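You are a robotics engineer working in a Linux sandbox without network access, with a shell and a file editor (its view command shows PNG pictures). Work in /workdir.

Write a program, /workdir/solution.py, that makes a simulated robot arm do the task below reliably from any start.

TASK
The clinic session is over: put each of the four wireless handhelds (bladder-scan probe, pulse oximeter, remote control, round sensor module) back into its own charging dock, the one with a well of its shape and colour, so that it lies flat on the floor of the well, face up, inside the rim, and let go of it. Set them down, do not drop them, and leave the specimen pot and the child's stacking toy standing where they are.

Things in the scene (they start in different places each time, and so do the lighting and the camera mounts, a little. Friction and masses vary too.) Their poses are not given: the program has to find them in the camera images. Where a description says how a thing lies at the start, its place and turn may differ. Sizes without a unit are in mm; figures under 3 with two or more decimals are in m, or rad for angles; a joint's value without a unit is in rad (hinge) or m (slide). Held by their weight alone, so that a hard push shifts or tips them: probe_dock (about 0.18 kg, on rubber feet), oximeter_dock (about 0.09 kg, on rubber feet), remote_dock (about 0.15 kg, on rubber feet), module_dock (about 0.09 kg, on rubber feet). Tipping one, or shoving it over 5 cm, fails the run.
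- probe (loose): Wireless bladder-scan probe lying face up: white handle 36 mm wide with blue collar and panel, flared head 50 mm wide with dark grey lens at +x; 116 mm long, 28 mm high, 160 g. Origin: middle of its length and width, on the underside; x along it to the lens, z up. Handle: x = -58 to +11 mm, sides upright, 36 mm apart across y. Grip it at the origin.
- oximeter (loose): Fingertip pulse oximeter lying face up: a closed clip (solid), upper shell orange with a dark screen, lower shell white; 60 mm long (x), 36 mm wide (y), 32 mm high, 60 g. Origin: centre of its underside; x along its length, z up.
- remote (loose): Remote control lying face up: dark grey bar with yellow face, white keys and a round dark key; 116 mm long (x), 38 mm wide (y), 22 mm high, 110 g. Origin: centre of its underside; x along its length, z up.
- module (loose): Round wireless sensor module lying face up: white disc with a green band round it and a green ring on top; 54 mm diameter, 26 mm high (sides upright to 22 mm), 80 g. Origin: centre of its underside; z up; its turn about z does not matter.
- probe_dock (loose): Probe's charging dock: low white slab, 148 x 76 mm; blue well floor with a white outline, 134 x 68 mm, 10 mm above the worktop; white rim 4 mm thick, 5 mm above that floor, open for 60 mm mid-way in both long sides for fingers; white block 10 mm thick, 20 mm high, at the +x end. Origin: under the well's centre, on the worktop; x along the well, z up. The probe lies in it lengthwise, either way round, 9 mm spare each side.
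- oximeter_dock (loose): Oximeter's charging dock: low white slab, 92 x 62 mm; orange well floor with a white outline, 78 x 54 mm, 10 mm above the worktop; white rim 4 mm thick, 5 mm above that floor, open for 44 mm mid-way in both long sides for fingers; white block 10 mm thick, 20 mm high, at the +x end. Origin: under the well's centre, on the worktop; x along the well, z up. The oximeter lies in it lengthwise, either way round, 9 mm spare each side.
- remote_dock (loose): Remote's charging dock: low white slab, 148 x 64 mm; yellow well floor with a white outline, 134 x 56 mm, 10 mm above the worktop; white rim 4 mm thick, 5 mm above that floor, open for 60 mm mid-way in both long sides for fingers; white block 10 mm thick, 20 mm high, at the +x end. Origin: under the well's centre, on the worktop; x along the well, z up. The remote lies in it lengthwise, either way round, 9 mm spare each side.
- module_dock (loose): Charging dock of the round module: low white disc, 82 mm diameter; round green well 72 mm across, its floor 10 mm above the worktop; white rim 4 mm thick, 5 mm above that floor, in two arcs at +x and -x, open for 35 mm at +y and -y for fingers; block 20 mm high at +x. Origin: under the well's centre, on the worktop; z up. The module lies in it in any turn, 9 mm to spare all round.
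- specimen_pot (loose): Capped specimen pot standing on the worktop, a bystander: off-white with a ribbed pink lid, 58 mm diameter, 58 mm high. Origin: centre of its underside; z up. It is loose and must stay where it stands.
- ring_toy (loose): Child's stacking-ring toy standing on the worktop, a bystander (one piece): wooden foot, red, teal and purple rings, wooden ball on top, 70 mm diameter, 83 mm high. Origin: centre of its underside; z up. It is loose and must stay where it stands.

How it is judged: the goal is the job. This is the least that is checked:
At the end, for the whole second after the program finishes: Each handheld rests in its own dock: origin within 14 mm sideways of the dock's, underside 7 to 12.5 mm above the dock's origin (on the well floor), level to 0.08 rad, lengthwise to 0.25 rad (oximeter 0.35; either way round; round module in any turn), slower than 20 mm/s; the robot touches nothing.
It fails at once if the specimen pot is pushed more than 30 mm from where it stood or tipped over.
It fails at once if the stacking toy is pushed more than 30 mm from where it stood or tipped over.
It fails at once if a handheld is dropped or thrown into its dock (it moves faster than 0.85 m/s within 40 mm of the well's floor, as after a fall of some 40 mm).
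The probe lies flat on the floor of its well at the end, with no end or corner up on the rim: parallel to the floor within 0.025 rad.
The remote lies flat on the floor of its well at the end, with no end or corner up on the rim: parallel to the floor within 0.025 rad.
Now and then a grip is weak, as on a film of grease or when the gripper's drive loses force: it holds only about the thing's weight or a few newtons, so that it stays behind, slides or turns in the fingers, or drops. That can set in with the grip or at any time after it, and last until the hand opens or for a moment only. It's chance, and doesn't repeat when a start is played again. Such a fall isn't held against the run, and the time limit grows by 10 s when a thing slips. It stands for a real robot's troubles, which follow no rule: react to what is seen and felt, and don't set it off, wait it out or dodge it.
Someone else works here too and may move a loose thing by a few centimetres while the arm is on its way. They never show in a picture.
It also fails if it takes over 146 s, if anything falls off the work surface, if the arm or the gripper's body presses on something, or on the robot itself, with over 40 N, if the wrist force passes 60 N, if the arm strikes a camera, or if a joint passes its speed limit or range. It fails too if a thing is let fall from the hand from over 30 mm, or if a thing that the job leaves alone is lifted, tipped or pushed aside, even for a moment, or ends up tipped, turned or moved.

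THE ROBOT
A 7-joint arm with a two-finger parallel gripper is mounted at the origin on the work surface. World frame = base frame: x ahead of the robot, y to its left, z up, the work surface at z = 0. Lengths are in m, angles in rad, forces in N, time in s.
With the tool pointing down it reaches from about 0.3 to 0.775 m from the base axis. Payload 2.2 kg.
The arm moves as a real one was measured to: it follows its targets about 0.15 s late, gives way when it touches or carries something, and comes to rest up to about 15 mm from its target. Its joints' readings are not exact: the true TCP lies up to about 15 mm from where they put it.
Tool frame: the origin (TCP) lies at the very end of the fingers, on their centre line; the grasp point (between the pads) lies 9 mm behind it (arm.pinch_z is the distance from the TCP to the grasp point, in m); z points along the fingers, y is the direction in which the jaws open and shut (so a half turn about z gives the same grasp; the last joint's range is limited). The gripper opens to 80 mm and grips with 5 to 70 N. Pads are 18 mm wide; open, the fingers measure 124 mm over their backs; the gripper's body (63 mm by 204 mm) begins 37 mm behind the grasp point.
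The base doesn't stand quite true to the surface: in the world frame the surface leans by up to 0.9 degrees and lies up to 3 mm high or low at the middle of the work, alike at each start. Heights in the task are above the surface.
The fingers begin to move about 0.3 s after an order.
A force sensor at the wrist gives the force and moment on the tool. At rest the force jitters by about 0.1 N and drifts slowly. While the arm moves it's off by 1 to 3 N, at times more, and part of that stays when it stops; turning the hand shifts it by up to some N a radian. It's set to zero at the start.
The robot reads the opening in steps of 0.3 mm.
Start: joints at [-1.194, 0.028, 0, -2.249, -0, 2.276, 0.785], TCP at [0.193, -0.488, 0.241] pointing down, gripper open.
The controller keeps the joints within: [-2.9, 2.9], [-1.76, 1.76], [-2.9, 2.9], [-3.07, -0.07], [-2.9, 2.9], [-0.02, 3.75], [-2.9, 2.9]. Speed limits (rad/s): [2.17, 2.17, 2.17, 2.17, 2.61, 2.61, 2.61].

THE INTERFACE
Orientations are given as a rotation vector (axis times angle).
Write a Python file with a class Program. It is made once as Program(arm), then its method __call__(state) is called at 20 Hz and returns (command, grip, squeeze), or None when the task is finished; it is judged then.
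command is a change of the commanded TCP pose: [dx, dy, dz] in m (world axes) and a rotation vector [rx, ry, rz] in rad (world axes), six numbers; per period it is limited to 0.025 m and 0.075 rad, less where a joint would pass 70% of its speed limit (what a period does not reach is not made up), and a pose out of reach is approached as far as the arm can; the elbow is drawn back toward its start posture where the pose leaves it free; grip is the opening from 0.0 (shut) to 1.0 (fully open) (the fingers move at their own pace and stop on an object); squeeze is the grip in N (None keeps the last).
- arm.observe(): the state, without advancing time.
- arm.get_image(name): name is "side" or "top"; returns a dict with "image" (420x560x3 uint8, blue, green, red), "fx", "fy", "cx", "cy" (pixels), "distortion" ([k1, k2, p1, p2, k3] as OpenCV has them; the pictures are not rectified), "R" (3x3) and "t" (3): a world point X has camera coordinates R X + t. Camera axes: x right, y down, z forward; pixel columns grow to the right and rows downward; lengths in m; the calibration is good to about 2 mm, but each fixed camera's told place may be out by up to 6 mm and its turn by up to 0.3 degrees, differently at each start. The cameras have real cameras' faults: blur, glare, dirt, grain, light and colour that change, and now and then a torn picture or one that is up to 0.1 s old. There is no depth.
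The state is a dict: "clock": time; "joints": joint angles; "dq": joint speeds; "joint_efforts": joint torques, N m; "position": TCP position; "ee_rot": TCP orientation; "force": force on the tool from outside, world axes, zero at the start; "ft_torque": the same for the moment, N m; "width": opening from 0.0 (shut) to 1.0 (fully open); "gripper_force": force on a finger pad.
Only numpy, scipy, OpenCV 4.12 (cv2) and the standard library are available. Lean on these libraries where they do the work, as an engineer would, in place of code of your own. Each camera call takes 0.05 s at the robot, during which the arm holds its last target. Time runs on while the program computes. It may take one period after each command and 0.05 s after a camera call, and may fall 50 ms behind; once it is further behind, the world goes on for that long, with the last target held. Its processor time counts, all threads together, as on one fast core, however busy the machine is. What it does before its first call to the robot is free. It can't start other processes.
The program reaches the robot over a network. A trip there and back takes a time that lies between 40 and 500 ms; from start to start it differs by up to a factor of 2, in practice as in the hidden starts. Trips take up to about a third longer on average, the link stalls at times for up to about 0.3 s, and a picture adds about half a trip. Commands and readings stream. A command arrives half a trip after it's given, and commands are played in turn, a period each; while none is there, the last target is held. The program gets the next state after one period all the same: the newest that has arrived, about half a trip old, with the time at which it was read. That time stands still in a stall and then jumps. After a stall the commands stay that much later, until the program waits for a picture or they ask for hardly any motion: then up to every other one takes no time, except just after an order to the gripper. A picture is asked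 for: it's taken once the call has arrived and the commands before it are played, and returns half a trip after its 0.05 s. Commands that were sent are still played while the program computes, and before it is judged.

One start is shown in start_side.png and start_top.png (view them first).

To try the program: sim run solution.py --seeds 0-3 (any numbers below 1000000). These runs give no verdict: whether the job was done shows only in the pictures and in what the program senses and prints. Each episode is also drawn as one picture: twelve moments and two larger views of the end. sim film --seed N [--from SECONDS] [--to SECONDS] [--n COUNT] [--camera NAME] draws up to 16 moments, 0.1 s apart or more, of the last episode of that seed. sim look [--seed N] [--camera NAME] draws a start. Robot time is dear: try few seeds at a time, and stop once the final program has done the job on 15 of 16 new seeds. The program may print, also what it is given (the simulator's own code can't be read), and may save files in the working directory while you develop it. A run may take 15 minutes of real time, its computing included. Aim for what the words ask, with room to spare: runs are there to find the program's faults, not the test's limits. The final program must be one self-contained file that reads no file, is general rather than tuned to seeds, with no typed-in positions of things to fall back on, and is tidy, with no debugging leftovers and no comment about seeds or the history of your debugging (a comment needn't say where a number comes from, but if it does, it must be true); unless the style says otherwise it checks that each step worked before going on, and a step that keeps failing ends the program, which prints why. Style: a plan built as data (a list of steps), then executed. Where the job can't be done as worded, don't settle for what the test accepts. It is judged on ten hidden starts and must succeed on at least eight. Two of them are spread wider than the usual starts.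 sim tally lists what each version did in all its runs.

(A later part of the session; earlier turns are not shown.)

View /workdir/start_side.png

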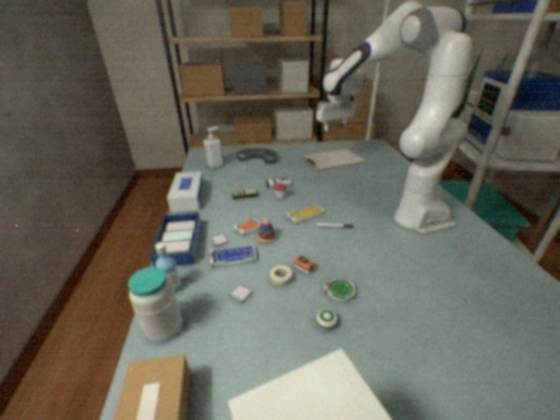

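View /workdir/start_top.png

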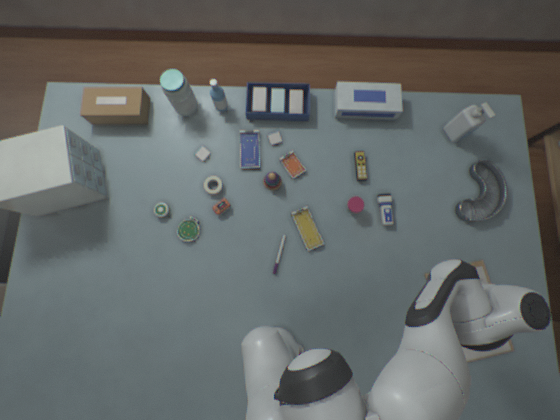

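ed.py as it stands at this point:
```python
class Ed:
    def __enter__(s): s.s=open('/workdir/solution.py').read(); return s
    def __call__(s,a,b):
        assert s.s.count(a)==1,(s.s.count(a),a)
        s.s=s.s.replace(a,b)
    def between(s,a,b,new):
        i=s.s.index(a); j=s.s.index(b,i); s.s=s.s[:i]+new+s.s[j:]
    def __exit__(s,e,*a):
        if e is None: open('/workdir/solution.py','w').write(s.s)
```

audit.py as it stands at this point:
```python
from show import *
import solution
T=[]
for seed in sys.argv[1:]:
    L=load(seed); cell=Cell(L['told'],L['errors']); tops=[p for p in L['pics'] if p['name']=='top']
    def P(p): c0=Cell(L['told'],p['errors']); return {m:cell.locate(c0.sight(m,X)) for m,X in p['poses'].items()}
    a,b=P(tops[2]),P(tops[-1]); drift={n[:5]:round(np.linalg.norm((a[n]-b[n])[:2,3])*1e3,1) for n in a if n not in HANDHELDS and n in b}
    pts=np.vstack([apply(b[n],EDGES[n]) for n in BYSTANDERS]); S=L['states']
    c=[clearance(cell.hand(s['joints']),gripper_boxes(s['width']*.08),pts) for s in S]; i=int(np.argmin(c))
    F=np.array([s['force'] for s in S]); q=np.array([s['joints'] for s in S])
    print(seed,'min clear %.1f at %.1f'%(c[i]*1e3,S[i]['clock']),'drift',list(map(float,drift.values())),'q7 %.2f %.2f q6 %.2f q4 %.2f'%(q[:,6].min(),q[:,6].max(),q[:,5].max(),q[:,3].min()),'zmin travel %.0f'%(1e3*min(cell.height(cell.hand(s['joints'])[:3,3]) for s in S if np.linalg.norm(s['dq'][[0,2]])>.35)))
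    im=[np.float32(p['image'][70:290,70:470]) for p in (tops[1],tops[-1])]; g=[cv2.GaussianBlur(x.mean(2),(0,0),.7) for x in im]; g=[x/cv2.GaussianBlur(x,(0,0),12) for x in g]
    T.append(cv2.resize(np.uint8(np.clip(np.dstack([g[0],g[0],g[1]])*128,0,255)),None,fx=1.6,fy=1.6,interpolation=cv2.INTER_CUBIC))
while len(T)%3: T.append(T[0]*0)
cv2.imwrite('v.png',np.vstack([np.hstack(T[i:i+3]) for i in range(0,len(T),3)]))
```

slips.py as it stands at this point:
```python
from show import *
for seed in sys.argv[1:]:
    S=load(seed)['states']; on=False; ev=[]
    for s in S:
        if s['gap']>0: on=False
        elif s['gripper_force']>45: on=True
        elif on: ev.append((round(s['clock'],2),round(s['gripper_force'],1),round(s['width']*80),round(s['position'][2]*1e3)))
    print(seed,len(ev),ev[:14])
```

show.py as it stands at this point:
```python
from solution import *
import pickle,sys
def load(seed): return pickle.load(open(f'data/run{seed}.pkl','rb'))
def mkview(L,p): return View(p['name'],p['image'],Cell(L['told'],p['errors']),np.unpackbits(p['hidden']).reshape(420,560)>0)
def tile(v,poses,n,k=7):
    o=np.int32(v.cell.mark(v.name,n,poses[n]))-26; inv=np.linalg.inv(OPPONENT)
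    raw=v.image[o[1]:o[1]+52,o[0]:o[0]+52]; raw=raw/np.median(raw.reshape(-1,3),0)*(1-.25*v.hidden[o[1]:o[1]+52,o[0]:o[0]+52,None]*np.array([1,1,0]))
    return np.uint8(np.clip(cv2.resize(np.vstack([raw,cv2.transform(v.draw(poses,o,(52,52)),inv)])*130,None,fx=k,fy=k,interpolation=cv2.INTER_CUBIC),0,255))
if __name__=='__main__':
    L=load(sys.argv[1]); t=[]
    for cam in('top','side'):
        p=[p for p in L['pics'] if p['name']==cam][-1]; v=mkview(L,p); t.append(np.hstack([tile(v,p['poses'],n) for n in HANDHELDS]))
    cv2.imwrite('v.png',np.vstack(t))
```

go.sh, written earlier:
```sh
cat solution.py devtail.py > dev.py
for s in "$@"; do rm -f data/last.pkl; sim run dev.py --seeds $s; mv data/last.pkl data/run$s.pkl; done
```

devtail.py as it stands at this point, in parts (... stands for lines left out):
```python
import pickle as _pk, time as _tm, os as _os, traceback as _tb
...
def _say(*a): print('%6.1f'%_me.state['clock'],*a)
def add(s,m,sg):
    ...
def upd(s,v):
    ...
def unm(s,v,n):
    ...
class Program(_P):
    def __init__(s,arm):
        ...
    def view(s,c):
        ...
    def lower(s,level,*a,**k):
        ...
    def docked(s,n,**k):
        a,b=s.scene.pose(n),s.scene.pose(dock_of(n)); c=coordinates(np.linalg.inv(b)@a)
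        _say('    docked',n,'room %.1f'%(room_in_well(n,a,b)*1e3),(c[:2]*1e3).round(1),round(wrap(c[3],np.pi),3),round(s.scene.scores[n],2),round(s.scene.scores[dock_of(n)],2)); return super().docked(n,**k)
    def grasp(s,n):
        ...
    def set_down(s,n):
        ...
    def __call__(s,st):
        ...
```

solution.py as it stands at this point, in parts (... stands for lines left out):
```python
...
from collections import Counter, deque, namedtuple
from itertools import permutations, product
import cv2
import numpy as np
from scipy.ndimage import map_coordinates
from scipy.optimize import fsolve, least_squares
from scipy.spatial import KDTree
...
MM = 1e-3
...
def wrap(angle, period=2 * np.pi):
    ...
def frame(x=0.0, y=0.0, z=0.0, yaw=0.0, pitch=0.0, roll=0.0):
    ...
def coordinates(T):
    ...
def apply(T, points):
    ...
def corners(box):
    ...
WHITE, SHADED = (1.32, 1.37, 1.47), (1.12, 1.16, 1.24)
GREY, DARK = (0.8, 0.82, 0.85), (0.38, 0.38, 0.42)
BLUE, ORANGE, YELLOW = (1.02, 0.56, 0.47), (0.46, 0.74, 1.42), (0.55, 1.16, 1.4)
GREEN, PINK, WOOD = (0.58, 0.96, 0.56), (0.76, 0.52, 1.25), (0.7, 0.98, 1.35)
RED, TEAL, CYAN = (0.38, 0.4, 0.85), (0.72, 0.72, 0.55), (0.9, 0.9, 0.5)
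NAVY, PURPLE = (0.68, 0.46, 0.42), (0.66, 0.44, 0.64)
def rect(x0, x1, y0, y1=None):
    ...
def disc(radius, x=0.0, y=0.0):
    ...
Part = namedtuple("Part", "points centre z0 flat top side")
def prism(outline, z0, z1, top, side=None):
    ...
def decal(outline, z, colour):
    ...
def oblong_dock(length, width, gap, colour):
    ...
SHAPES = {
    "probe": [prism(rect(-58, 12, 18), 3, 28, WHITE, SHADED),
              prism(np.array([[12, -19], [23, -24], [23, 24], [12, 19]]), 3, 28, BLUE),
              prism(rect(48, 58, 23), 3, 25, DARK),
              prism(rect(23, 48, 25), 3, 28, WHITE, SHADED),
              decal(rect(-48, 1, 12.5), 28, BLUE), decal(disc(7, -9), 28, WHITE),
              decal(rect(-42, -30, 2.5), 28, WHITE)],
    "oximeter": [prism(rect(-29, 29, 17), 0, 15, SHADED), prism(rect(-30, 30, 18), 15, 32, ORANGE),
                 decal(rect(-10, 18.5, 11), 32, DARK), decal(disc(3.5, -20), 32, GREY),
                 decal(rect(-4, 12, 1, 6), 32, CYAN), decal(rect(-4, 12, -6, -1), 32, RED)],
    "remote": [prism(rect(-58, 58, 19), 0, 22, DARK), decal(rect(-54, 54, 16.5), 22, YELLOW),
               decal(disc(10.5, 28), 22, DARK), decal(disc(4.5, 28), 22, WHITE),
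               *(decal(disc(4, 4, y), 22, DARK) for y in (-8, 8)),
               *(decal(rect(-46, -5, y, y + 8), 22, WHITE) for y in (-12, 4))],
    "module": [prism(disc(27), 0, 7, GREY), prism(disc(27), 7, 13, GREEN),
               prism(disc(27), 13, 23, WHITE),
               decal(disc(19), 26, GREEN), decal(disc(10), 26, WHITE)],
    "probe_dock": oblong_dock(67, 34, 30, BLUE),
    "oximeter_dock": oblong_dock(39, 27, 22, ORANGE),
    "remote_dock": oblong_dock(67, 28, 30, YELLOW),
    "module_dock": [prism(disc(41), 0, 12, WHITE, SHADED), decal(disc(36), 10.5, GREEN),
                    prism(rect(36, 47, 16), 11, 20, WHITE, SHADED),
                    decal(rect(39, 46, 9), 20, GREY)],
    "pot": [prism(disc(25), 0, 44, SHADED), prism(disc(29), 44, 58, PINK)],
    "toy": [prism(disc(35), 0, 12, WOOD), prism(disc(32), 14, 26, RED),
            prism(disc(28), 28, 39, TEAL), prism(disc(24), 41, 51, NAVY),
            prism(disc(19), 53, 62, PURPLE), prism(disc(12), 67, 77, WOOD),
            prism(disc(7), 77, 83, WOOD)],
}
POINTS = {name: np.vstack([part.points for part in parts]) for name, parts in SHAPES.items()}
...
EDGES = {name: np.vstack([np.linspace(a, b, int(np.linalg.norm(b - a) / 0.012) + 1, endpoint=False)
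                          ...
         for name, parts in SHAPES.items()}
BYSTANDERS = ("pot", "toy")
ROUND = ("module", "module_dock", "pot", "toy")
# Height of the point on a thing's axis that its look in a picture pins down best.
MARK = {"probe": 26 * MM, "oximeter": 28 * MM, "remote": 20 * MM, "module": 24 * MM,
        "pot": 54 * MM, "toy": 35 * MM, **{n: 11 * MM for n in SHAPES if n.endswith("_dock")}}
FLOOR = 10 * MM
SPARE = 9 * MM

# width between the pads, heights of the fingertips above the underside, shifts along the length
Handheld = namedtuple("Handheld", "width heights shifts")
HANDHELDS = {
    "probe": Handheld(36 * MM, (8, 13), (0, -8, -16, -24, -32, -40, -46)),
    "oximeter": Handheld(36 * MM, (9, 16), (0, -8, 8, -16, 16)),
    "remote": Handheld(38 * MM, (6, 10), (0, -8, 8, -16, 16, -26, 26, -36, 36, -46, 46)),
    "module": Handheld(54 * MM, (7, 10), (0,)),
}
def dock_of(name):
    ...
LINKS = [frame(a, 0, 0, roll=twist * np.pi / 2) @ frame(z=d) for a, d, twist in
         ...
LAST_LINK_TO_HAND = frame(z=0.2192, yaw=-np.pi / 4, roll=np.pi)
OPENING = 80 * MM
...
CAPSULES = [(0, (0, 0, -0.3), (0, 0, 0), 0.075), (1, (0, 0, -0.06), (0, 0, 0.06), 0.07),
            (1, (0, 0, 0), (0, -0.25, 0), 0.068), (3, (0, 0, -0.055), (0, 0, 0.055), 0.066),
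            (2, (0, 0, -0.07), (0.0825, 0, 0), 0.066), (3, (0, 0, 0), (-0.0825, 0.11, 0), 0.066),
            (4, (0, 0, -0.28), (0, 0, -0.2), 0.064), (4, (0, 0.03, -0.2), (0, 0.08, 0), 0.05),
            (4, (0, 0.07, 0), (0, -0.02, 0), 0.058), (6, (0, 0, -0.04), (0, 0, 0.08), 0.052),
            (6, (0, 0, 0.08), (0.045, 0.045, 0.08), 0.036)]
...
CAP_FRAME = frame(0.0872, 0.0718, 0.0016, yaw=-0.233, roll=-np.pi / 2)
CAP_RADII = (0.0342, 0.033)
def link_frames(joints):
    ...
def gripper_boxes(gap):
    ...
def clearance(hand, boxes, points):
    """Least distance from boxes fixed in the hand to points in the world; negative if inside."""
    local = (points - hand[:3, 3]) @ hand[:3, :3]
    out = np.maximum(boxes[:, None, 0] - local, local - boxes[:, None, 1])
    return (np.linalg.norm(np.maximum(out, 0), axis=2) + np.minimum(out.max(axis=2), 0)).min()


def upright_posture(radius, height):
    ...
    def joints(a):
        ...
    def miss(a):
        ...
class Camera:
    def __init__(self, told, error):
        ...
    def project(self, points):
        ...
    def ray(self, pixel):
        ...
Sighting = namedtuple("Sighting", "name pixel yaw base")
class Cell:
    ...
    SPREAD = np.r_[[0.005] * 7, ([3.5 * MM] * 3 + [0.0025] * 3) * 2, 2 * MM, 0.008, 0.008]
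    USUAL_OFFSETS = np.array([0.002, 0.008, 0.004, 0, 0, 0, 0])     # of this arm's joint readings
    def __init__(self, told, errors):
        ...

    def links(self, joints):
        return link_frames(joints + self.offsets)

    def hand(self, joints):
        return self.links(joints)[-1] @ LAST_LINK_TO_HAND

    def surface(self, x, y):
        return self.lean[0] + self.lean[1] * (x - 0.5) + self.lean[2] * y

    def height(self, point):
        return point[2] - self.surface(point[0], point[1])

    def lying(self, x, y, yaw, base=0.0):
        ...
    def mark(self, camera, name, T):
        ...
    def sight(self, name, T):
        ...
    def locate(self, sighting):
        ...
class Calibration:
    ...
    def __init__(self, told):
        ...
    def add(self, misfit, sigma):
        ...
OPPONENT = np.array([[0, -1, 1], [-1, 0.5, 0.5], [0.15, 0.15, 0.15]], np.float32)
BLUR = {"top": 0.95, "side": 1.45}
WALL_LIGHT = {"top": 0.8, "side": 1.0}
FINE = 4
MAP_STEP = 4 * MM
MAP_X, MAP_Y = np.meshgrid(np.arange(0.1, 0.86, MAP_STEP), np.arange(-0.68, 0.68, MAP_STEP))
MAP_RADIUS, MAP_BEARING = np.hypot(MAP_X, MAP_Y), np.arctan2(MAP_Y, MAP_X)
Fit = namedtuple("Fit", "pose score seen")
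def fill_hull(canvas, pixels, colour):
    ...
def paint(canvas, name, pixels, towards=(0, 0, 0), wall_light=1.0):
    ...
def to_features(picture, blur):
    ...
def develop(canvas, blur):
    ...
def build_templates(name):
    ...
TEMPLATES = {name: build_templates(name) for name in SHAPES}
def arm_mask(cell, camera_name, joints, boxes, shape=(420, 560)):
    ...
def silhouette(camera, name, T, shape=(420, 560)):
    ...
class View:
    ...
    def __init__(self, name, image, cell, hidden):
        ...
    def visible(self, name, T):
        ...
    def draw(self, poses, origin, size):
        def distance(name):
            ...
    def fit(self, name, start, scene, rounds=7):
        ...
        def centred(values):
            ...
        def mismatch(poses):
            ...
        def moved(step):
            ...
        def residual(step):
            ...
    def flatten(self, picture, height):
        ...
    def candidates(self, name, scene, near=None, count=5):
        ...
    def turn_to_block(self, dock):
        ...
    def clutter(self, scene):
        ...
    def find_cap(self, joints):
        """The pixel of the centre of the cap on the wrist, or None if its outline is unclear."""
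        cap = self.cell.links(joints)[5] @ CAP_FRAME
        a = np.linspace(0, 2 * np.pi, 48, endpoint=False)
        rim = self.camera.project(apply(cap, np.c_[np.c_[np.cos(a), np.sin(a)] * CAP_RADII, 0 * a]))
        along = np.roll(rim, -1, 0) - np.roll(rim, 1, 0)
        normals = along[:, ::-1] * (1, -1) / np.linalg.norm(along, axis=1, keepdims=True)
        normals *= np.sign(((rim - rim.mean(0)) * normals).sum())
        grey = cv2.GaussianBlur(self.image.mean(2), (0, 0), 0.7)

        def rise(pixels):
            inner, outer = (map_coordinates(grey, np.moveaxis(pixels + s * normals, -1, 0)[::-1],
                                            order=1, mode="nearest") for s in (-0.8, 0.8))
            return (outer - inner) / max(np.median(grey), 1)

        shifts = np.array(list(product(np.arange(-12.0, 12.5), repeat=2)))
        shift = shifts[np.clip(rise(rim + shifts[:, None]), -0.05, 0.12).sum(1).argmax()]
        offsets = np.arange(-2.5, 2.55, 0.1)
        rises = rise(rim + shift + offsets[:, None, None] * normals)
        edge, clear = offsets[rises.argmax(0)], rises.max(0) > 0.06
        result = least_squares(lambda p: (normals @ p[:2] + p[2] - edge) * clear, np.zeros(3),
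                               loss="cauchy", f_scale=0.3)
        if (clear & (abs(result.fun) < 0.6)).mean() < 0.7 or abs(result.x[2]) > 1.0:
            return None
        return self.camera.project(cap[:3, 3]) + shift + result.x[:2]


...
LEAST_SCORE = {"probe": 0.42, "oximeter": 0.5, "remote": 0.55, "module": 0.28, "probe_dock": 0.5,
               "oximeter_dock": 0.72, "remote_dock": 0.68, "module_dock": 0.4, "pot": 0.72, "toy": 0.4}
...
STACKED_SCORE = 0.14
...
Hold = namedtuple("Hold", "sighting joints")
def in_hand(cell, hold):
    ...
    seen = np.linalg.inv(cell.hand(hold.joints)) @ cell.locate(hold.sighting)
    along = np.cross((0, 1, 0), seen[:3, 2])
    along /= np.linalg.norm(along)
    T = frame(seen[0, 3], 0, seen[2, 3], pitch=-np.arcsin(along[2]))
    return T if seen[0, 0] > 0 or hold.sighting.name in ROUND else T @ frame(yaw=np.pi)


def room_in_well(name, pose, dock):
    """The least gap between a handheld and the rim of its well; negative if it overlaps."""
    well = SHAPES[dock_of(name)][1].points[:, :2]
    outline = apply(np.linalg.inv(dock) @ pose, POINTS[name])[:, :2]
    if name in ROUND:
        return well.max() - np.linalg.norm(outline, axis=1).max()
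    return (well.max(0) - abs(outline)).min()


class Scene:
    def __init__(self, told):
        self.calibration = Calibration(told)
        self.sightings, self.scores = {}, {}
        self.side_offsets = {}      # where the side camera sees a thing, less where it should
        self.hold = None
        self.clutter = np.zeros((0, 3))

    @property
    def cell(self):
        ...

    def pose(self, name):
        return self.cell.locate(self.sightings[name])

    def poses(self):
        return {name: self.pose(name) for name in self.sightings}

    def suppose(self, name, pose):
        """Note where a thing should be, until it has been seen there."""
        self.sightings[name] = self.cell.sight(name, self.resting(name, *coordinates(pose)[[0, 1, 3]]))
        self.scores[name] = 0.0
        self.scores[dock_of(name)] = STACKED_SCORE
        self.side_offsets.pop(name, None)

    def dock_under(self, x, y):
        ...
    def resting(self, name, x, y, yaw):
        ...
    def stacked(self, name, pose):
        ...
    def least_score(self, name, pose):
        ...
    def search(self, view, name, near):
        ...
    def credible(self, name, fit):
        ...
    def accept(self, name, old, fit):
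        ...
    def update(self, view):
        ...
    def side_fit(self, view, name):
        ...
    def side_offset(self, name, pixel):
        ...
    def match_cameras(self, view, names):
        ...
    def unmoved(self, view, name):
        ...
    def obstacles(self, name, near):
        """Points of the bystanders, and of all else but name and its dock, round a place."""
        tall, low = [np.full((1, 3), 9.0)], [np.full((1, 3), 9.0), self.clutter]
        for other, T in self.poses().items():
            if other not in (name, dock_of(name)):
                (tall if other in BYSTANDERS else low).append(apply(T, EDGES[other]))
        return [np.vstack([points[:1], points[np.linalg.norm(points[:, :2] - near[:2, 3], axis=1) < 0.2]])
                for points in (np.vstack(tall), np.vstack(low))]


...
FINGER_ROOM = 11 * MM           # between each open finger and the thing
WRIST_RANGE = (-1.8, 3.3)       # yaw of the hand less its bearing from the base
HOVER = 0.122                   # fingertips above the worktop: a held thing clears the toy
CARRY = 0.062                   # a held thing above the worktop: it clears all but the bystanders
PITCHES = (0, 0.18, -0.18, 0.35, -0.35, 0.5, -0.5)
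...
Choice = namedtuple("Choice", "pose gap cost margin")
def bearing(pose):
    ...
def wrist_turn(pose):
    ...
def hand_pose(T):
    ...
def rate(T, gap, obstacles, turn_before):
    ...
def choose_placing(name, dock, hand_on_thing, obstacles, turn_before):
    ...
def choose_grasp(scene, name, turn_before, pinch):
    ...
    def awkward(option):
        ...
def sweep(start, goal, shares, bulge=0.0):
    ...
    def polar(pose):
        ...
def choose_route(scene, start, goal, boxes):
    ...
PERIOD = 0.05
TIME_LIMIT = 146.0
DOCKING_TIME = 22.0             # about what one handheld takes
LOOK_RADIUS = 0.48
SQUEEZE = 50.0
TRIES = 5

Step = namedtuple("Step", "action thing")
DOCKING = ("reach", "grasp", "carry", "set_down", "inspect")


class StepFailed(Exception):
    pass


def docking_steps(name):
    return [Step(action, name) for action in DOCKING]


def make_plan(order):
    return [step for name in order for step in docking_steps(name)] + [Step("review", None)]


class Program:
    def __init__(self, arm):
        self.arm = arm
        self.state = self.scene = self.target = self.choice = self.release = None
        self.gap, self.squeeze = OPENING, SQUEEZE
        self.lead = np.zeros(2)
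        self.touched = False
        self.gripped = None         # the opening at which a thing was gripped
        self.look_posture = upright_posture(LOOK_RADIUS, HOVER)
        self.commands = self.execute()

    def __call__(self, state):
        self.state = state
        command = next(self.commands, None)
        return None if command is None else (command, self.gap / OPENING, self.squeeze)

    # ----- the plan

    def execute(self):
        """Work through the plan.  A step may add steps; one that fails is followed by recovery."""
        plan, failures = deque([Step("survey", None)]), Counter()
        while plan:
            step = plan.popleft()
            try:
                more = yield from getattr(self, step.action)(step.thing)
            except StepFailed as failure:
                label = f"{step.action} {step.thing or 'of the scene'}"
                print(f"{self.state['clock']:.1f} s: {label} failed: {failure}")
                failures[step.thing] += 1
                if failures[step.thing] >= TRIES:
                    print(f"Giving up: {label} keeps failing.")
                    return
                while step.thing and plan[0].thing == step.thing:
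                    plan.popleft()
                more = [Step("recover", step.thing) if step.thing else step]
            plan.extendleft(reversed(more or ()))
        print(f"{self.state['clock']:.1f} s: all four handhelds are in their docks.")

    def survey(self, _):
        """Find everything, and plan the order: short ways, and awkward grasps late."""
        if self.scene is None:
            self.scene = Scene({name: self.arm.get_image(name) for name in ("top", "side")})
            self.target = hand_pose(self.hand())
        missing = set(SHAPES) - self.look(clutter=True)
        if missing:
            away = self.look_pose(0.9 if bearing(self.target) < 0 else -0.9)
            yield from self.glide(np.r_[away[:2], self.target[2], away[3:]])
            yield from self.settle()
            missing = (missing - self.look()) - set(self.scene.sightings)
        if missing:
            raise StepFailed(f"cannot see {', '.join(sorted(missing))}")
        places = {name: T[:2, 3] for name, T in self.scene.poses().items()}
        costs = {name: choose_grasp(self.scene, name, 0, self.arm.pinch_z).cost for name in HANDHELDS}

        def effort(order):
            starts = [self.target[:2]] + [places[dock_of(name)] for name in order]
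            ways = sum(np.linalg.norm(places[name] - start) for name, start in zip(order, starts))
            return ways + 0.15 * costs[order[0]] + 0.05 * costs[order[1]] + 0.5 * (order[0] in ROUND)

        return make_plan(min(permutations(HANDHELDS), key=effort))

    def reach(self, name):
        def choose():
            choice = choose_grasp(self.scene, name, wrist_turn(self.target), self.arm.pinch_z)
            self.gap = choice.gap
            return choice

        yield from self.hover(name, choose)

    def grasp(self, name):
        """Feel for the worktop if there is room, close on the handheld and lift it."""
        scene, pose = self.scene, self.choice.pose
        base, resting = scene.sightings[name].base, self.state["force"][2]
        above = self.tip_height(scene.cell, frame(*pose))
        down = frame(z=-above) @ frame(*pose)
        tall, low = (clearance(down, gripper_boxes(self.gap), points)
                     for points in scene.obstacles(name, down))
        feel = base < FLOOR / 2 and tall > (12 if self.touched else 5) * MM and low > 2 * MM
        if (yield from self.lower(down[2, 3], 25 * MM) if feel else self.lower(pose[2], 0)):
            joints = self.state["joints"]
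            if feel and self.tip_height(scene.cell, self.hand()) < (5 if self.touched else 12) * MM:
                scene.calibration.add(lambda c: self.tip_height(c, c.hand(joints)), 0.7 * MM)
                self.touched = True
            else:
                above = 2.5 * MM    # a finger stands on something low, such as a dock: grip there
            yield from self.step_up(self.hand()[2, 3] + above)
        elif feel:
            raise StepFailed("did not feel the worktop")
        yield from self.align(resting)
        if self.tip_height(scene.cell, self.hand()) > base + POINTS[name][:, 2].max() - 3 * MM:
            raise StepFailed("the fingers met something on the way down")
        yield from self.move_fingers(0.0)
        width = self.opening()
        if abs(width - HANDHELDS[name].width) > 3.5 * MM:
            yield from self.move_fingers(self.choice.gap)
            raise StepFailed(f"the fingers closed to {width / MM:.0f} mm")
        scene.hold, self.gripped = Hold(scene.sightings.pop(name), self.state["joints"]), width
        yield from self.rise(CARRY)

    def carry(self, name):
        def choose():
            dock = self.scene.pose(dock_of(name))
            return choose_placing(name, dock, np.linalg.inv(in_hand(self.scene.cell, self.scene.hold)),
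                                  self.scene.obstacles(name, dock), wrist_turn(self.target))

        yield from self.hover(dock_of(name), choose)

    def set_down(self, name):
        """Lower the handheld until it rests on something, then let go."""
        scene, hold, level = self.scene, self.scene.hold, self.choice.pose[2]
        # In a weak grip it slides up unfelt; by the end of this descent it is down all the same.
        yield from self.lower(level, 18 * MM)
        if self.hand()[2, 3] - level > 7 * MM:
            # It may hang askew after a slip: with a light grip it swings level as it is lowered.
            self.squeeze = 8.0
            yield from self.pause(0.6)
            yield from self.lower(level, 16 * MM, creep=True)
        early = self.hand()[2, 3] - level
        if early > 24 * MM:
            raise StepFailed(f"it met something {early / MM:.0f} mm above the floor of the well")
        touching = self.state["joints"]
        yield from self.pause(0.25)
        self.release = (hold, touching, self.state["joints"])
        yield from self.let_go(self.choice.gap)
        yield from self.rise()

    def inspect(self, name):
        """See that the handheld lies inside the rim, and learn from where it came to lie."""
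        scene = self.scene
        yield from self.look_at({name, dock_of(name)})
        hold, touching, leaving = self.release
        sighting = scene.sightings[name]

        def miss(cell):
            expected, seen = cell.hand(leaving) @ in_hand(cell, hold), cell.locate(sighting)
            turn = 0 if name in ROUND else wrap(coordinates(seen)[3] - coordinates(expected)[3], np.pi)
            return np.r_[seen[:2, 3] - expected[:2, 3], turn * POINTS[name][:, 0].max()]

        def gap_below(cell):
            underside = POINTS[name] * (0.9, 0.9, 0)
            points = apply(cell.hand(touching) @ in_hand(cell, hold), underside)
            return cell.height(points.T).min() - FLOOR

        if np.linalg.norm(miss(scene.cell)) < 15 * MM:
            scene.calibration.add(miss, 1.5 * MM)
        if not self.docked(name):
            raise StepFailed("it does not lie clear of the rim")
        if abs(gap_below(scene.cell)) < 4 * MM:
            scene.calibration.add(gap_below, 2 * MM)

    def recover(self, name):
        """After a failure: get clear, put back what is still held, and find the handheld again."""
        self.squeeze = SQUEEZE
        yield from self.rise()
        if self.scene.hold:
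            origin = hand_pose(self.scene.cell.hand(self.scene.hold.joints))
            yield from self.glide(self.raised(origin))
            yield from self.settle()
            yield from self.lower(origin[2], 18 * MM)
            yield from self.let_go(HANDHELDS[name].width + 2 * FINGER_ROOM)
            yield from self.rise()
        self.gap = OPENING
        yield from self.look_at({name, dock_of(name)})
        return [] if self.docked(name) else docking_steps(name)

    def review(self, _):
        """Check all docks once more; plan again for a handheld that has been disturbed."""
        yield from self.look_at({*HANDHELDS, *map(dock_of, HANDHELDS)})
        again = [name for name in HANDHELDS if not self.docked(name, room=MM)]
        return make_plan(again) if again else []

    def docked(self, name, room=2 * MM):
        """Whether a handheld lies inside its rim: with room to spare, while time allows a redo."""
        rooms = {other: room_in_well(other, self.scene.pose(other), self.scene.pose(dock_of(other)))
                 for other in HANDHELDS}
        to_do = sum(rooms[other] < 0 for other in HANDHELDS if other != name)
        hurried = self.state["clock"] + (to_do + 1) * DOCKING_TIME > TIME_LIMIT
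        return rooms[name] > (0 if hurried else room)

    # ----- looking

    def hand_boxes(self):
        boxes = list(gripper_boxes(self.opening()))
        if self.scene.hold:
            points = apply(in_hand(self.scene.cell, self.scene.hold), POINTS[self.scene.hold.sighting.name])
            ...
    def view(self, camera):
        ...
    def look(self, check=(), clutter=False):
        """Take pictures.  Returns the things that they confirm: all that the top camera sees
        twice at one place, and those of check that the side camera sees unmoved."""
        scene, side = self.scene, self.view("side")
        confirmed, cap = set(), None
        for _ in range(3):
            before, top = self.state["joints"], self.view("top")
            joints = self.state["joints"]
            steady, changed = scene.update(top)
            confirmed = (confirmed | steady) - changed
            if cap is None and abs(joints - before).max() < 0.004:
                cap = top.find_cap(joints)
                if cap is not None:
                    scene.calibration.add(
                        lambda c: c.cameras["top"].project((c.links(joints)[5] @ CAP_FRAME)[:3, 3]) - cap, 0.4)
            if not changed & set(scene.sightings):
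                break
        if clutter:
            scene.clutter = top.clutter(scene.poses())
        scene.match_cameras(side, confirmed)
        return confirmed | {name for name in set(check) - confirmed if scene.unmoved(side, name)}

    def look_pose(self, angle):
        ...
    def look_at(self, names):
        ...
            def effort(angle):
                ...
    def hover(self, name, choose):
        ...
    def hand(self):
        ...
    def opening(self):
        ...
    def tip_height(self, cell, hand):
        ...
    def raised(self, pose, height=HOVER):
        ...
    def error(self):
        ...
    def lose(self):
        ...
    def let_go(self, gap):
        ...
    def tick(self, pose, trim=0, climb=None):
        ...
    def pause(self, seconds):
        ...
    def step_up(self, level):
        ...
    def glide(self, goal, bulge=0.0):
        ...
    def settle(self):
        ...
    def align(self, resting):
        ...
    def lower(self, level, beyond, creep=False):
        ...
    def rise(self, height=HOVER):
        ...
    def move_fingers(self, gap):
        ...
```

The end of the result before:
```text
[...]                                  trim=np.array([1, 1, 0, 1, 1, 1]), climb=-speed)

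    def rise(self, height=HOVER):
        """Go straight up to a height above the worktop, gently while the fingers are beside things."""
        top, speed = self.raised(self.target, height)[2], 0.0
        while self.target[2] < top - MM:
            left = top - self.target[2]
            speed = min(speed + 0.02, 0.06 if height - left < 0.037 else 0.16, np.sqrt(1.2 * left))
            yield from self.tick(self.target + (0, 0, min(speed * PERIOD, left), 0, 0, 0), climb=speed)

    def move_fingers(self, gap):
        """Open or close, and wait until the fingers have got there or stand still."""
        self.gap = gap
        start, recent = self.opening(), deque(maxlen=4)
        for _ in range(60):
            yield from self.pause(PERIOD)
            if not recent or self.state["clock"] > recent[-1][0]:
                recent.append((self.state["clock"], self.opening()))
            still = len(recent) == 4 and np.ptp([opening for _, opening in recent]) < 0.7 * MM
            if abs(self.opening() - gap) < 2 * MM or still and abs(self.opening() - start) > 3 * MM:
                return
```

```bash
cd /workdir; python3 - <<'E'
from ed import Ed
with Ed() as r:
    r('SPARE = 9 * MM\n','')
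    r('''class StepFailed(Exception):
    pass
''','''class StepFailed(Exception):
    """A step did not work.  thing names the handheld at fault if the step has none of its own."""

    def __init__(self, reason, thing=None):
        super().__init__(reason)
        self.thing = thing
''')
    r('''                failures[step.thing] += 1
                if failures[step.thing] >= TRIES:''','''                thing = step.thing or failure.thing
                failures[thing] += 1
                if failures[thing] >= TRIES:''')
    r('''                more = [Step("recover", step.thing) if step.thing else step]
''','''                more = [Step("recover", thing)] if thing else []
                if not step.thing:
                    more.append(step)
''')
    r('''        """Check all docks once more; plan again for a handheld that has been disturbed."""''','''        """Check all docks once more, in case a handheld has been disturbed since."""''')
    r('''        again = [name for name in HANDHELDS if not self.docked(name, room=MM)]
        return make_plan(again) if again else []
''','''        for name in HANDHELDS:
            if not self.docked(name, room=MM):
                raise StepFailed(f"the {name} no longer lies clear of the rim", name)
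        print("Gaps to the rims: " + ", ".join(f"{name} {self.scene.room(name) / MM:.1f} mm"
                                               for name in HANDHELDS))
''')
    r.between('        rooms = {other: room_in_well','    # ----- looking','''        to_do = sum(self.scene.room(other) < 0 for other in HANDHELDS if other != name)
        hurried = self.state["clock"] + (to_do + 1) * DOCKING_TIME > TIME_LIMIT
        return self.scene.room(name) > (0 if hurried else room)

''')
    r.between('def room_in_well(','class Scene:','')
    r('''    def suppose(self''','''    def room(self, name):
        """The least gap between a handheld and the rim of its well; negative if it overlaps."""
        well = SHAPES[dock_of(name)][1].points[:, :2]
        outline = apply(np.linalg.inv(self.pose(dock_of(name))) @ self.pose(name), POINTS[name])[:, :2]
        if name in ROUND:
            return well.max() - np.linalg.norm(outline, axis=1).max()
        return (well.max(0) - abs(outline)).min()

    def suppose(self''')
    r('POINTS[name][:, 2].max() - 3 * MM','POINTS[name][:, 2].max() - 4 * MM')
    r('''        tall, low = [np.full((1, 3), 9.0)], [np.full((1, 3), 9.0), self.clutter]
''','''        tall, low = [], [self.clutter]
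''')
    r('''        return [np.vstack([points[:1], points[np.linalg.norm(points[:, :2] - near[:2, 3], axis=1) < 0.2]])
''','''        return [points[np.linalg.norm(points[:, :2] - near[:2, 3], axis=1) < 0.2]
''')
    r('''    return (np.linalg.norm(np.maximum(out, 0), axis=2) + np.minimum(out.max(axis=2), 0)).min()''','''    distances = np.linalg.norm(np.maximum(out, 0), axis=2) + np.minimum(out.max(axis=2), 0)
    return distances.min(initial=1.0)''')
    r('''            if cap is None and abs(joints - before).max() < 0.004:
                cap = top.find_cap(joints)
                if cap is not None:
                    scene.calibration.add(
                        lambda c: c.cameras["top"].project((c.links(joints)[5] @ CAP_FRAME)[:3, 3]) - cap, 0.4)
''','''            if cap is None and abs(joints - before).max() < 0.004:
                cap = top.find_cap(joints)
                if cap is not None:
                    scene.calibration.add(lambda c: c.cap_pixel(joints) - cap, 0.4)
''')
    r('''    def surface(self, x, y):''','''    def cap_pixel(self, joints):
        return self.cameras["top"].project((self.links(joints)[5] @ CAP_FRAME)[:3, 3])

    def surface(self, x, y):''')
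    r('return self.camera.project(cap[:3, 3]) + shift + result.x[:2]','return self.cell.cap_pixel(joints) + shift + result.x[:2]')
    r('''class Scene:
''','''class Scene:
    """Where the things are, as far as the pictures have shown."""

''')
E
sed -i 's/room_in_well(n,a,b)/s.scene.room(n)/' devtail.py
awk 'length>110{print FILENAME":"FNR": "length}' solution.py; python3 - <<'E'
import ast,re
s=open('/workdir/solution.py').read(); t=ast.parse(s)
names={n.id for n in ast.walk(t) if isinstance(n,ast.Name) and isinstance(n.ctx,ast.Store)}|{n.name for n in ast.walk(t) if isinstance(n,(ast.FunctionDef,ast.ClassDef))}|{a.name for n in ast.walk(t) if isinstance(n,ast.ImportFrom) for a in n.names}
print([n for n in names if len(re.findall(r'\b'+n+r'\b',s))<2])
E
bash go.sh 20 21 22 23 > log2.txt; grep -E "seed.*:|peaks|fail|Gaps|doubts|LOST|Trace|Giving|all four" log2.txt; grep -E "lower" log2.txt | awk '{print $3,$5}' | tr '\n' ';'; python3 audit.py 20 21 22 23; python3 slips.py 20 21 22 23
```

View /workdir/v.png

```text
solution.py:502: 111
['__call__']
seed 20: ran (89.81 s, 3.54 s of it while the program computed)
  peaks (forces smoothed over 0.04 s; joint_speed as a share of its limit): {'wrist_N': 12.72, 'joint_speed': 0.53}; upsets: ['probe was moved 26 mm at 5.8 s']
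    Gaps to the rims: probe 8.7 mm, oximeter 8.4 mm, remote 5.7 mm, module 6.9 mm
    88.3 s: all four handhelds are in their docks.
seed 20 drawn, picture: /workdir/pics/film_37_20.png
seed 21: ran (92.09 s, 4.31 s of it while the program computed)
  peaks (forces smoothed over 0.04 s; joint_speed as a share of its limit): {'wrist_N': 11.7, 'joint_speed': 0.59}
    Gaps to the rims: probe 8.1 mm, oximeter 4.6 mm, remote 7.8 mm, module 8.7 mm
    90.5 s: all four handhelds are in their docks.
seed 21 drawn, picture: /workdir/pics/film_38_21.png
seed 22: ran (106.42 s, 4.86 s of it while the program computed)
  peaks (forces smoothed over 0.04 s; joint_speed as a share of its limit): {'wrist_N': 11.05, 'joint_speed': 0.61}
    76.1 s: carry module failed: it slipped out of the fingers
    Gaps to the rims: probe 8.0 mm, oximeter 5.0 mm, remote 7.4 mm, module 6.9 mm
    104.9 s: all four handhelds are in their docks.
seed 22 drawn, picture: /workdir/pics/film_39_22.png
seed 23: ran (92.55 s, 5.79 s of it while the program computed)
  peaks (forces smoothed over 0.04 s; joint_speed as a share of its limit): {'wrist_N': 15.09, 'joint_speed': 0.56}; upsets: ['probe was moved 27 mm at 44.5 s']
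      45.8     changed [('module', [-6.0, 3.0], 0.66, ''), ('probe', [21.0, 17.0], 0.76, ''), ('module_dock', [0.0, 0.0], 0.14, 'LOST')] cpu 0.79
      49.6     changed [('module_dock', [0.0, 0.0], 0.29, 'LOST')] cpu 0.37
      50.2     changed [('module_dock', [0.0, 0.0], 0.29, 'LOST')] cpu 0.42
      50.9     changed [('module_dock', [0.0, 0.0], 0.29, 'LOST')] cpu 0.40
      60.0     changed [('module_dock', [0.0, 0.0], 0.29, 'LOST')] cpu 0.32
      60.6     changed [('module_dock', [0.0, 0.0], 0.29, 'LOST')] cpu 0.30
      61.1     changed [('module_dock', [0.0, 0.0], 0.29, 'LOST')] cpu 0.38
    Gaps to the rims: probe 7.2 mm, oximeter 6.5 mm, remote 8.3 mm, module 7.5 mm
    90.9 s: all four handhelds are in their docks.
seed 23 drawn, picture: /workdir/pics/film_40_23.png
True -0.3;True 1.2;True 1.3;True 0.7;True -0.3;True 0.9;True 0.7;True 1.5;True 0.8;True -0.3;True -1.0;True 0.8;True -0.3;True 0.4;True -0.3;True 1.6;True 1.1;True 1.8;True -1.5;True 0.5;True 0.1;True 0.8;True -1.4;True -0.6;True 4.6;True -1.1;True 1.8;True -0.3;True -1.1;True -0.8;True 1.2;True 0.2;True -0.1;20 min clear 48.8 at 73.6 drift [0.2, 0.1, 0.3, 0.2, 0.1, 0.3] q7 -2.28 0.79 q6 2.96 q4 -2.62 zmin travel 64
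21 min clear 35.6 at 33.4 drift [0.1, 0.2, 0.5, 0.2, 0.3, 0.2] q7 0.25 2.31 q6 2.97 q4 -2.87 zmin travel 63
22 min clear 19.6 at 73.5 drift [0.1, 0.2, 0.3, 0.9, 0.5, 0.4] q7 -0.15 1.41 q6 2.82 q4 -2.80 zmin travel 64
23 min clear 15.6 at 55.0 drift [0.2, 0.4, 7.6, 0.1, 0.9, 0.4] q7 -1.29 0.79 q6 3.00 q4 -2.65 zmin travel 113
20 0 []
21 0 []
22 30 [(75.34, 15.8, 53, 10), (75.4, 2.7, 53, 10), (75.45, 2.1, 53, 10), (75.48, 2.0, 53, 10), (75.53, 2.0, 53, 10), (75.57, 2.0, 53, 10), (75.65, 2.0, 53, 10), (75.7, 2.0, 53, 10), (75.75, 2.0, 53, 10), (75.79, 2.0, 53, 11), (75.84, 2.0, 53, 12), (75.86, 2.0, 53, 12), (75.89, 2.0, 53, 14), (75.97, 2.0, 53, 19)]
23 129 [(34.09, 37.5, 52, 10), (34.13, 15.1, 53, 10), (34.18, 12.7, 53, 10), (34.23, 12.5, 53, 10), (34.3, 12.5, 53, 10), (34.33, 12.5, 53, 10), (34.38, 12.4, 53, 10), (34.46, 12.4, 53, 10), (34.51, 12.4, 53, 11), (34.54, 12.4, 53, 11), (34.59, 12.4, 53, 12), (34.64, 12.4, 53, 13), (34.69, 12.4, 53, 15), (34.75, 12.4, 53, 19)]
```

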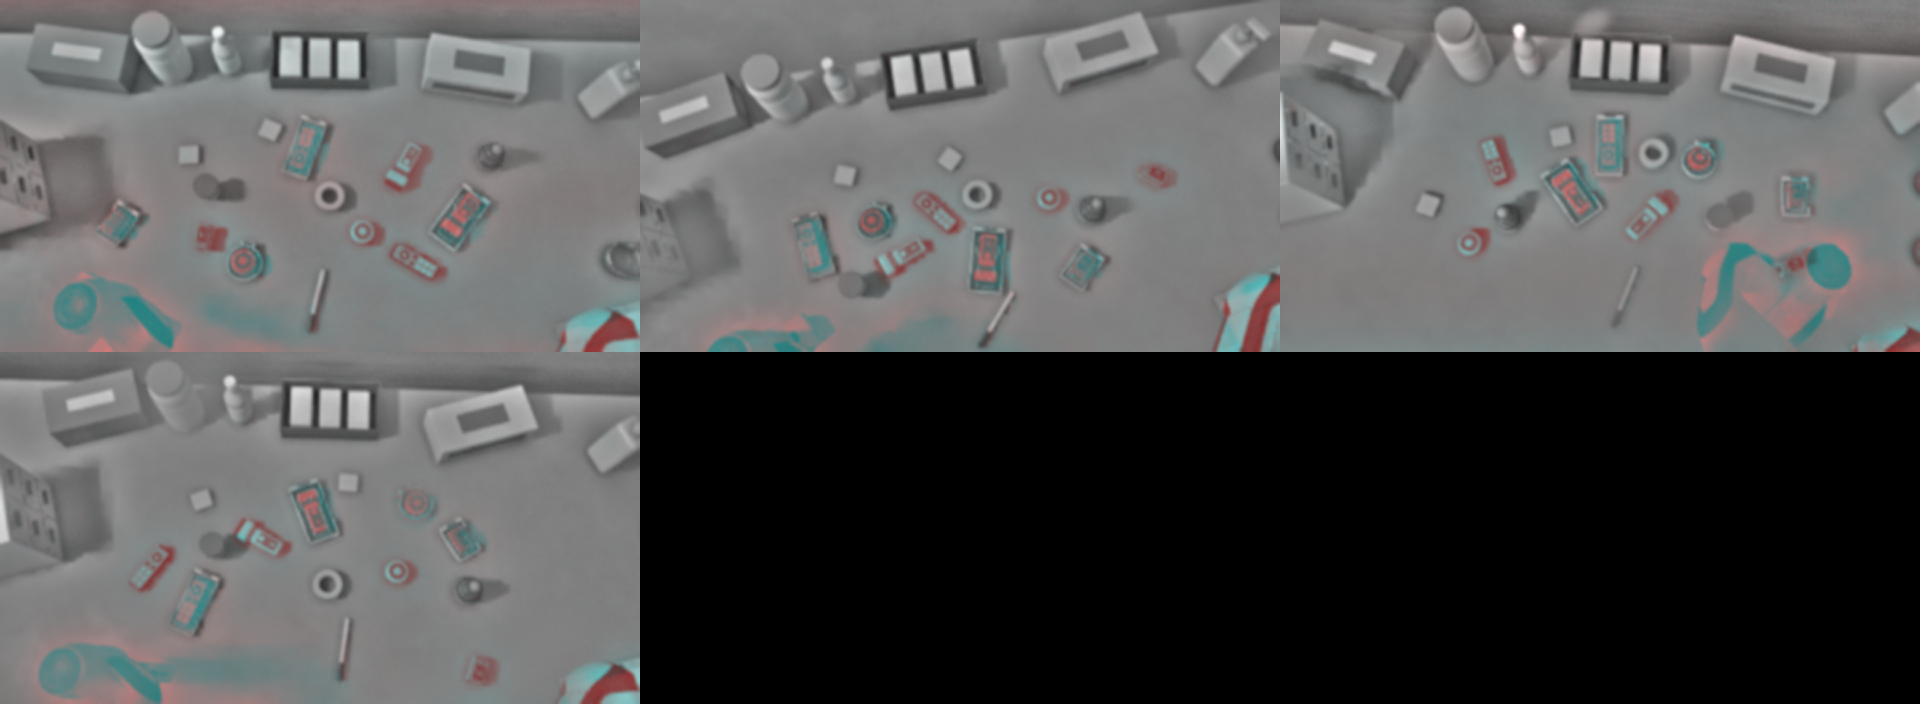

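```bash
cd /workdir; sed -n '/seed 23: ran/,$p' log2.txt | grep -E "module" | head -30; python3 - <<'E'
from show import *
t=[]
for s,Ts in((23,(20,46.5,50,61.2,91)),(16,(20,45.4,60,91)),(4,(20,71,95))):
    L=load(s)
    for T in Ts:
        p=[p for p in L['pics'] if p['name']=='top' and p['st']['clock']<=T][-1]; v=mkview(L,p); t.append(tile(v,p['poses'],'module_dock',9)[:,90:380][np.r_[90:380,558:848]])
cv2.imwrite('v.png',np.vstack([np.hstack(t[:6]),np.hstack(t[6:])]))
E
```

View /workdir/v.png

```text
      28.7 grasp module [ 0.5  -0.15] [-0.  0.  7.] -0.0 margin 105
      38.0 set_down module [ 0.67 -0.19 -0.    0.  ] margin 200
      45.8     changed [('module', [-6.0, 3.0], 0.66, ''), ('probe', [21.0, 17.0], 0.76, ''), ('module_dock', [0.0, 0.0], 0.14, 'LOST')] cpu 0.79
      46.7     changed [('module_dock', [-7.0, 2.0], 0.22, '')] cpu 0.16
      47.1     docked module room 8.0 [0.4 0.9] 0.005 0.72 0.29
      49.6     changed [('module_dock', [0.0, 0.0], 0.29, 'LOST')] cpu 0.37
      50.2     changed [('module_dock', [0.0, 0.0], 0.29, 'LOST')] cpu 0.42
      50.9     changed [('module_dock', [0.0, 0.0], 0.29, 'LOST')] cpu 0.40
      60.0     changed [('module_dock', [0.0, 0.0], 0.29, 'LOST')] cpu 0.32
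      60.6     changed [('module_dock', [0.0, 0.0], 0.29, 'LOST')] cpu 0.30
      61.1     changed [('module_dock', [0.0, 0.0], 0.29, 'LOST')] cpu 0.38
      90.9     docked module room 7.5 [0.4 1.5] 0.005 0.73 0.33
    Gaps to the rims: probe 7.2 mm, oximeter 6.5 mm, remote 8.3 mm, module 7.5 mm
```

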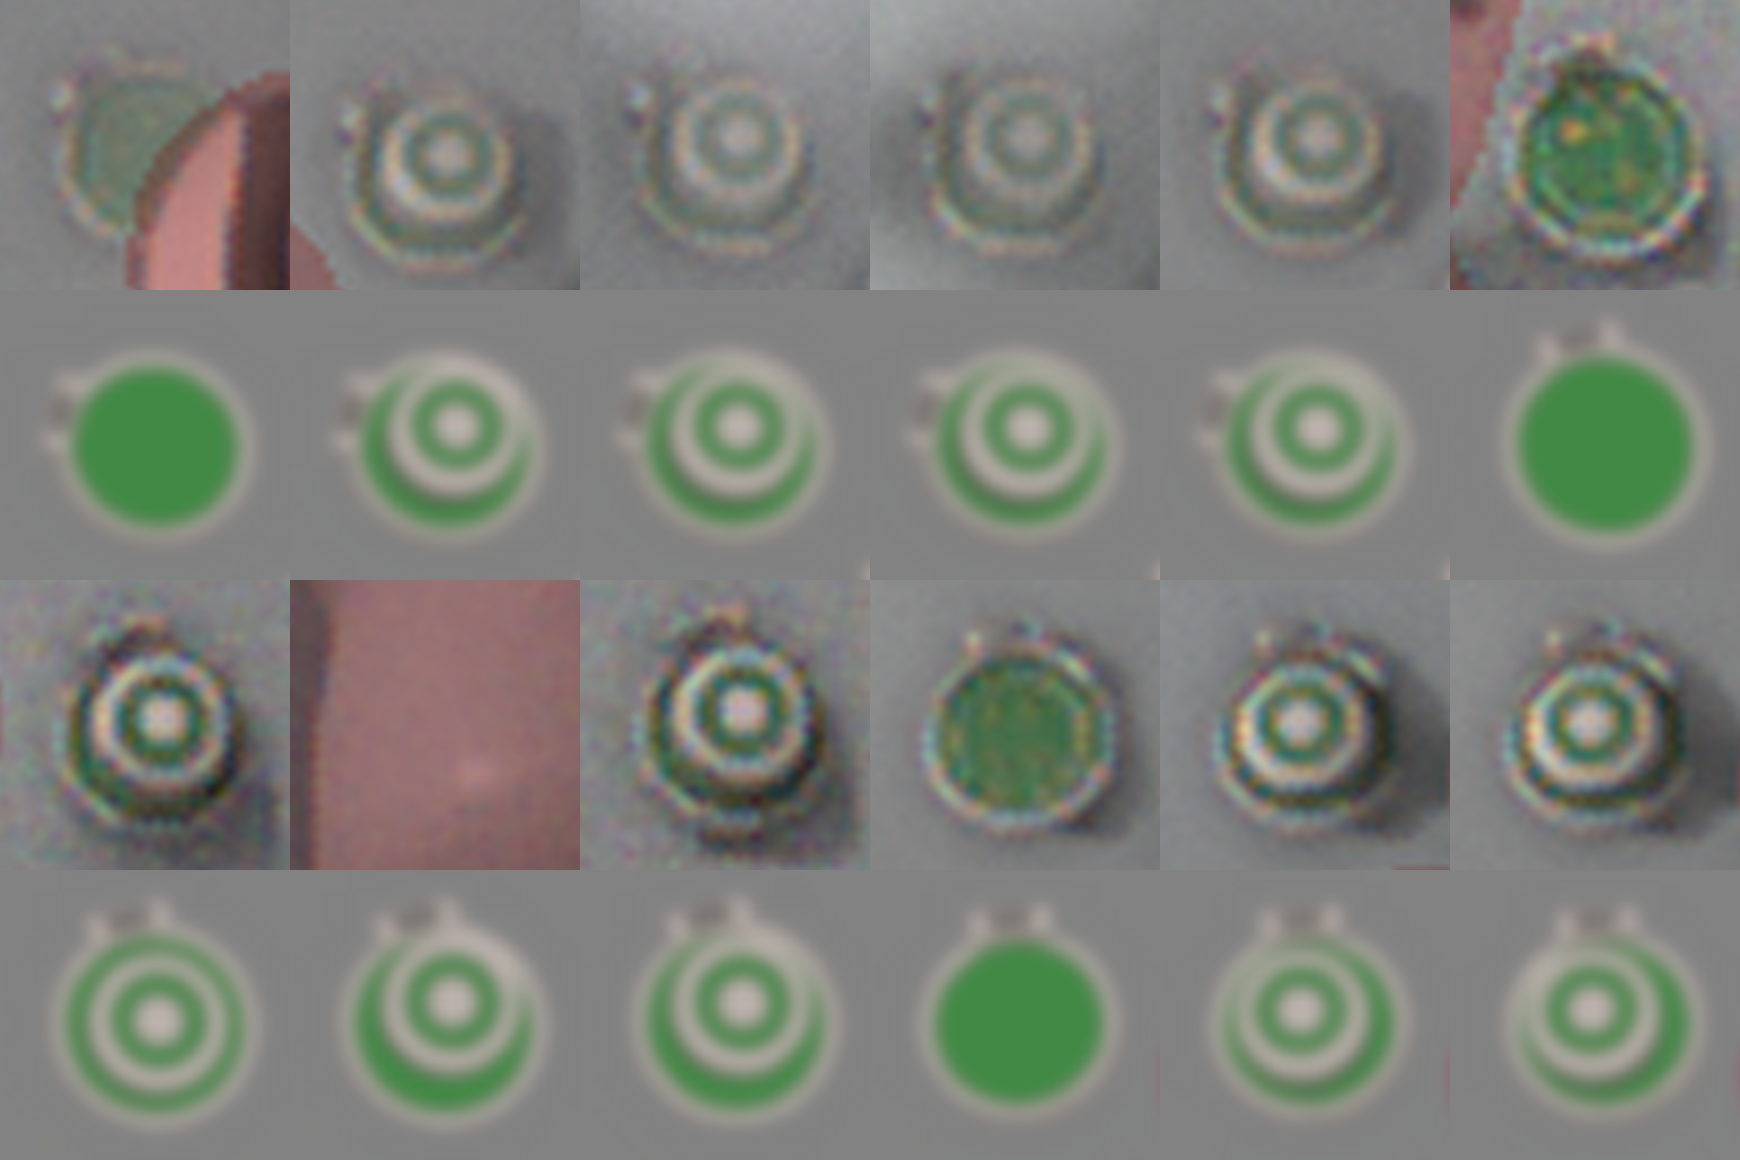

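```bash
cd /workdir; python3 - <<'E'
from show import *
L=load(23); cell=Cell(L['told'],L['errors'])
for s in L['states'][::2]:
    if 39.8<s['clock']<43.4: h=cell.hand(s['joints']); print(round(s['clock'],2),(h[:2,3]*1e3).round(1),round(cell.height(h[:3,3])*1e3,1),coordinates(h)[3].round(2),(s['target'][:3]*1e3).round(1),s['force'].round(1),round(s['width']*80,1),round(s['gripper_force'],1))
E
```

```text
39.99 [ 665.8 -193.9] 28.0 1.3 [ 666.6 -194.6   15.2] [-0.7 -0.1 -0.6] 52.8 12.4
40.15 [ 665.8 -194.1] 26.4 1.31 [ 666.6 -194.6   13.7] [-0.6  0.1 -0.8] 52.8 12.4
40.25 [ 666.  -194.1] 26.4 1.31 [ 666.6 -194.6   12.2] [-0.7  0.1 -0.6] 52.8 12.4
40.33 [ 666.  -194.1] 26.1 1.31 [ 666.6 -194.6   10.7] [-0.7  0.  -0.4] 52.8 12.4
40.42 [ 665.9 -194.2] 24.9 1.31 [ 666.6 -194.6    9.2] [-0.8  0.2 -0.5] 52.8 12.4
40.52 [ 665.7 -194.2] 23.2 1.31 [ 666.6 -194.6    7.7] [-0.9 -0.1 -0.5] 52.8 12.4
40.63 [ 665.7 -194.3] 21.1 1.31 [ 666.6 -194.6    6.2] [-0.8  0.3 -0.5] 52.8 12.4
40.74 [ 665.8 -194.4] 19.3 1.31 [ 666.6 -194.6    4.7] [-0.7  0.1 -0.6] 52.8 12.4
40.84 [ 665.9 -194.5] 18.3 1.31 [ 666.6 -194.6    3.2] [-1.4  0.1  1.2] 52.8 12.5
40.92 [ 666.  -194.5] 18.1 1.31 [ 666.6 -194.6    1.7] [-1.5  0.3  1.5] 52.8 12.5
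41.02 [ 666.  -194.5] 17.5 1.31 [ 6.666e+02 -1.946e+02  2.000e-01] [-1.  -0.1  1.4] 52.8 12.5
41.13 [ 666.1 -194.5] 16.4 1.32 [ 666.6 -194.6    9.6] [-1.3  0.4  4.7] 52.8 13.0
41.23 [ 666.4 -194.7] 16.5 1.32 [ 666.6 -194.6    9.6] [-0.9  0.1  4.1] 52.8 12.5
41.35 [ 666.5 -194.7] 16.4 1.32 [ 666.6 -194.6    9.6] [-1.3  0.2  6.2] 52.8 12.6
41.44 [ 666.5 -194.7] 16.3 1.32 [ 666.6 -194.6    9.6] [-1.5  0.2  7.5] 52.8 12.6
41.53 [ 666.5 -194.7] 16.3 1.32 [ 666.6 -194.6    9.6] [-1.6  0.3  8.7] 52.8 12.7
41.53 [ 666.5 -194.7] 16.3 1.32 [ 666.6 -194.6    9.6] [-1.6  0.3  8.7] 52.8 12.7
41.74 [ 666.9 -194.8] 16.4 1.32 [ 666.6 -194.6    9.6] [-1.4  0.2  5.8] 52.8 11.1
41.84 [ 667.2 -194.9] 16.5 1.32 [ 666.6 -194.6    9.6] [-1.2  0.1  4.9] 52.8 12.3
41.95 [ 667.2 -194.9] 16.6 1.32 [ 666.6 -194.6    9.6] [-1.1  0.2  4.8] 52.8 12.4
42.05 [ 667.2 -194.9] 16.6 1.32 [ 666.6 -194.6    9.6] [-1.1  0.2  4.8] 52.8 12.5
42.15 [ 667.6 -195. ] 16.7 1.32 [ 666.6 -194.6    9.6] [0.8 0.2 2.7] 54.4 1.2
42.24 [ 668.2 -195.2] 17.0 1.32 [ 666.6 -194.6    9.6] [ 0.7 -0.1  2.1] 62.0 1.0
42.33 [ 668.4 -195.3] 17.1 1.32 [ 666.6 -194.6    9.6] [ 0.8 -0.3  2.6] 70.0 1.3
42.42 [ 668.5 -195.3] 17.1 1.32 [ 666.6 -194.6   12.6] [ 0.9 -0.3  2.7] 71.6 1.3
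42.53 [ 668.5 -195.3] 17.1 1.32 [ 666.6 -194.6   18.6] [ 1.  -0.2  2.6] 71.9 1.3
42.64 [ 668.5 -195.3] 17.1 1.32 [ 666.6 -194.6   24.6] [ 0.8 -0.2  2.6] 71.9 1.3
42.74 [ 668.4 -195.3] 17.0 1.32 [ 666.6 -194.6   30.6] [ 1.4 -0.3  3.3] 71.9 1.5
42.85 [ 667.1 -195. ] 17.0 1.32 [ 666.6 -194.6   36.6] [ 1.3 -0.6  3.1] 71.9 1.7
42.9 [ 666.1 -194.6] 17.5 1.32 [ 666.6 -194.6   45.6] [-0.5  0.4  0.3] 71.9 0.0
43.02 [ 662.9 -193.7] 19.7 1.32 [ 666.6 -194.6   58.6] [-1.4  0.3 -0.9] 71.9 0.0
43.11 [ 663.2 -193.9] 24.3 1.32 [ 666.6 -194.6   74.6] [-1.2 -0.1 -0.6] 71.9 0.0
43.23 [ 664.7 -194.4] 33.4 1.32 [ 666.6 -194.6   90.6] [-0.8 -0.8 -0.5] 71.9 0.0
43.35 [ 665.1 -194.5] 42.0 1.32 [ 666.6 -194.6  106.5] [-0.9 -0.3 -0.9] 71.9 0.0
```

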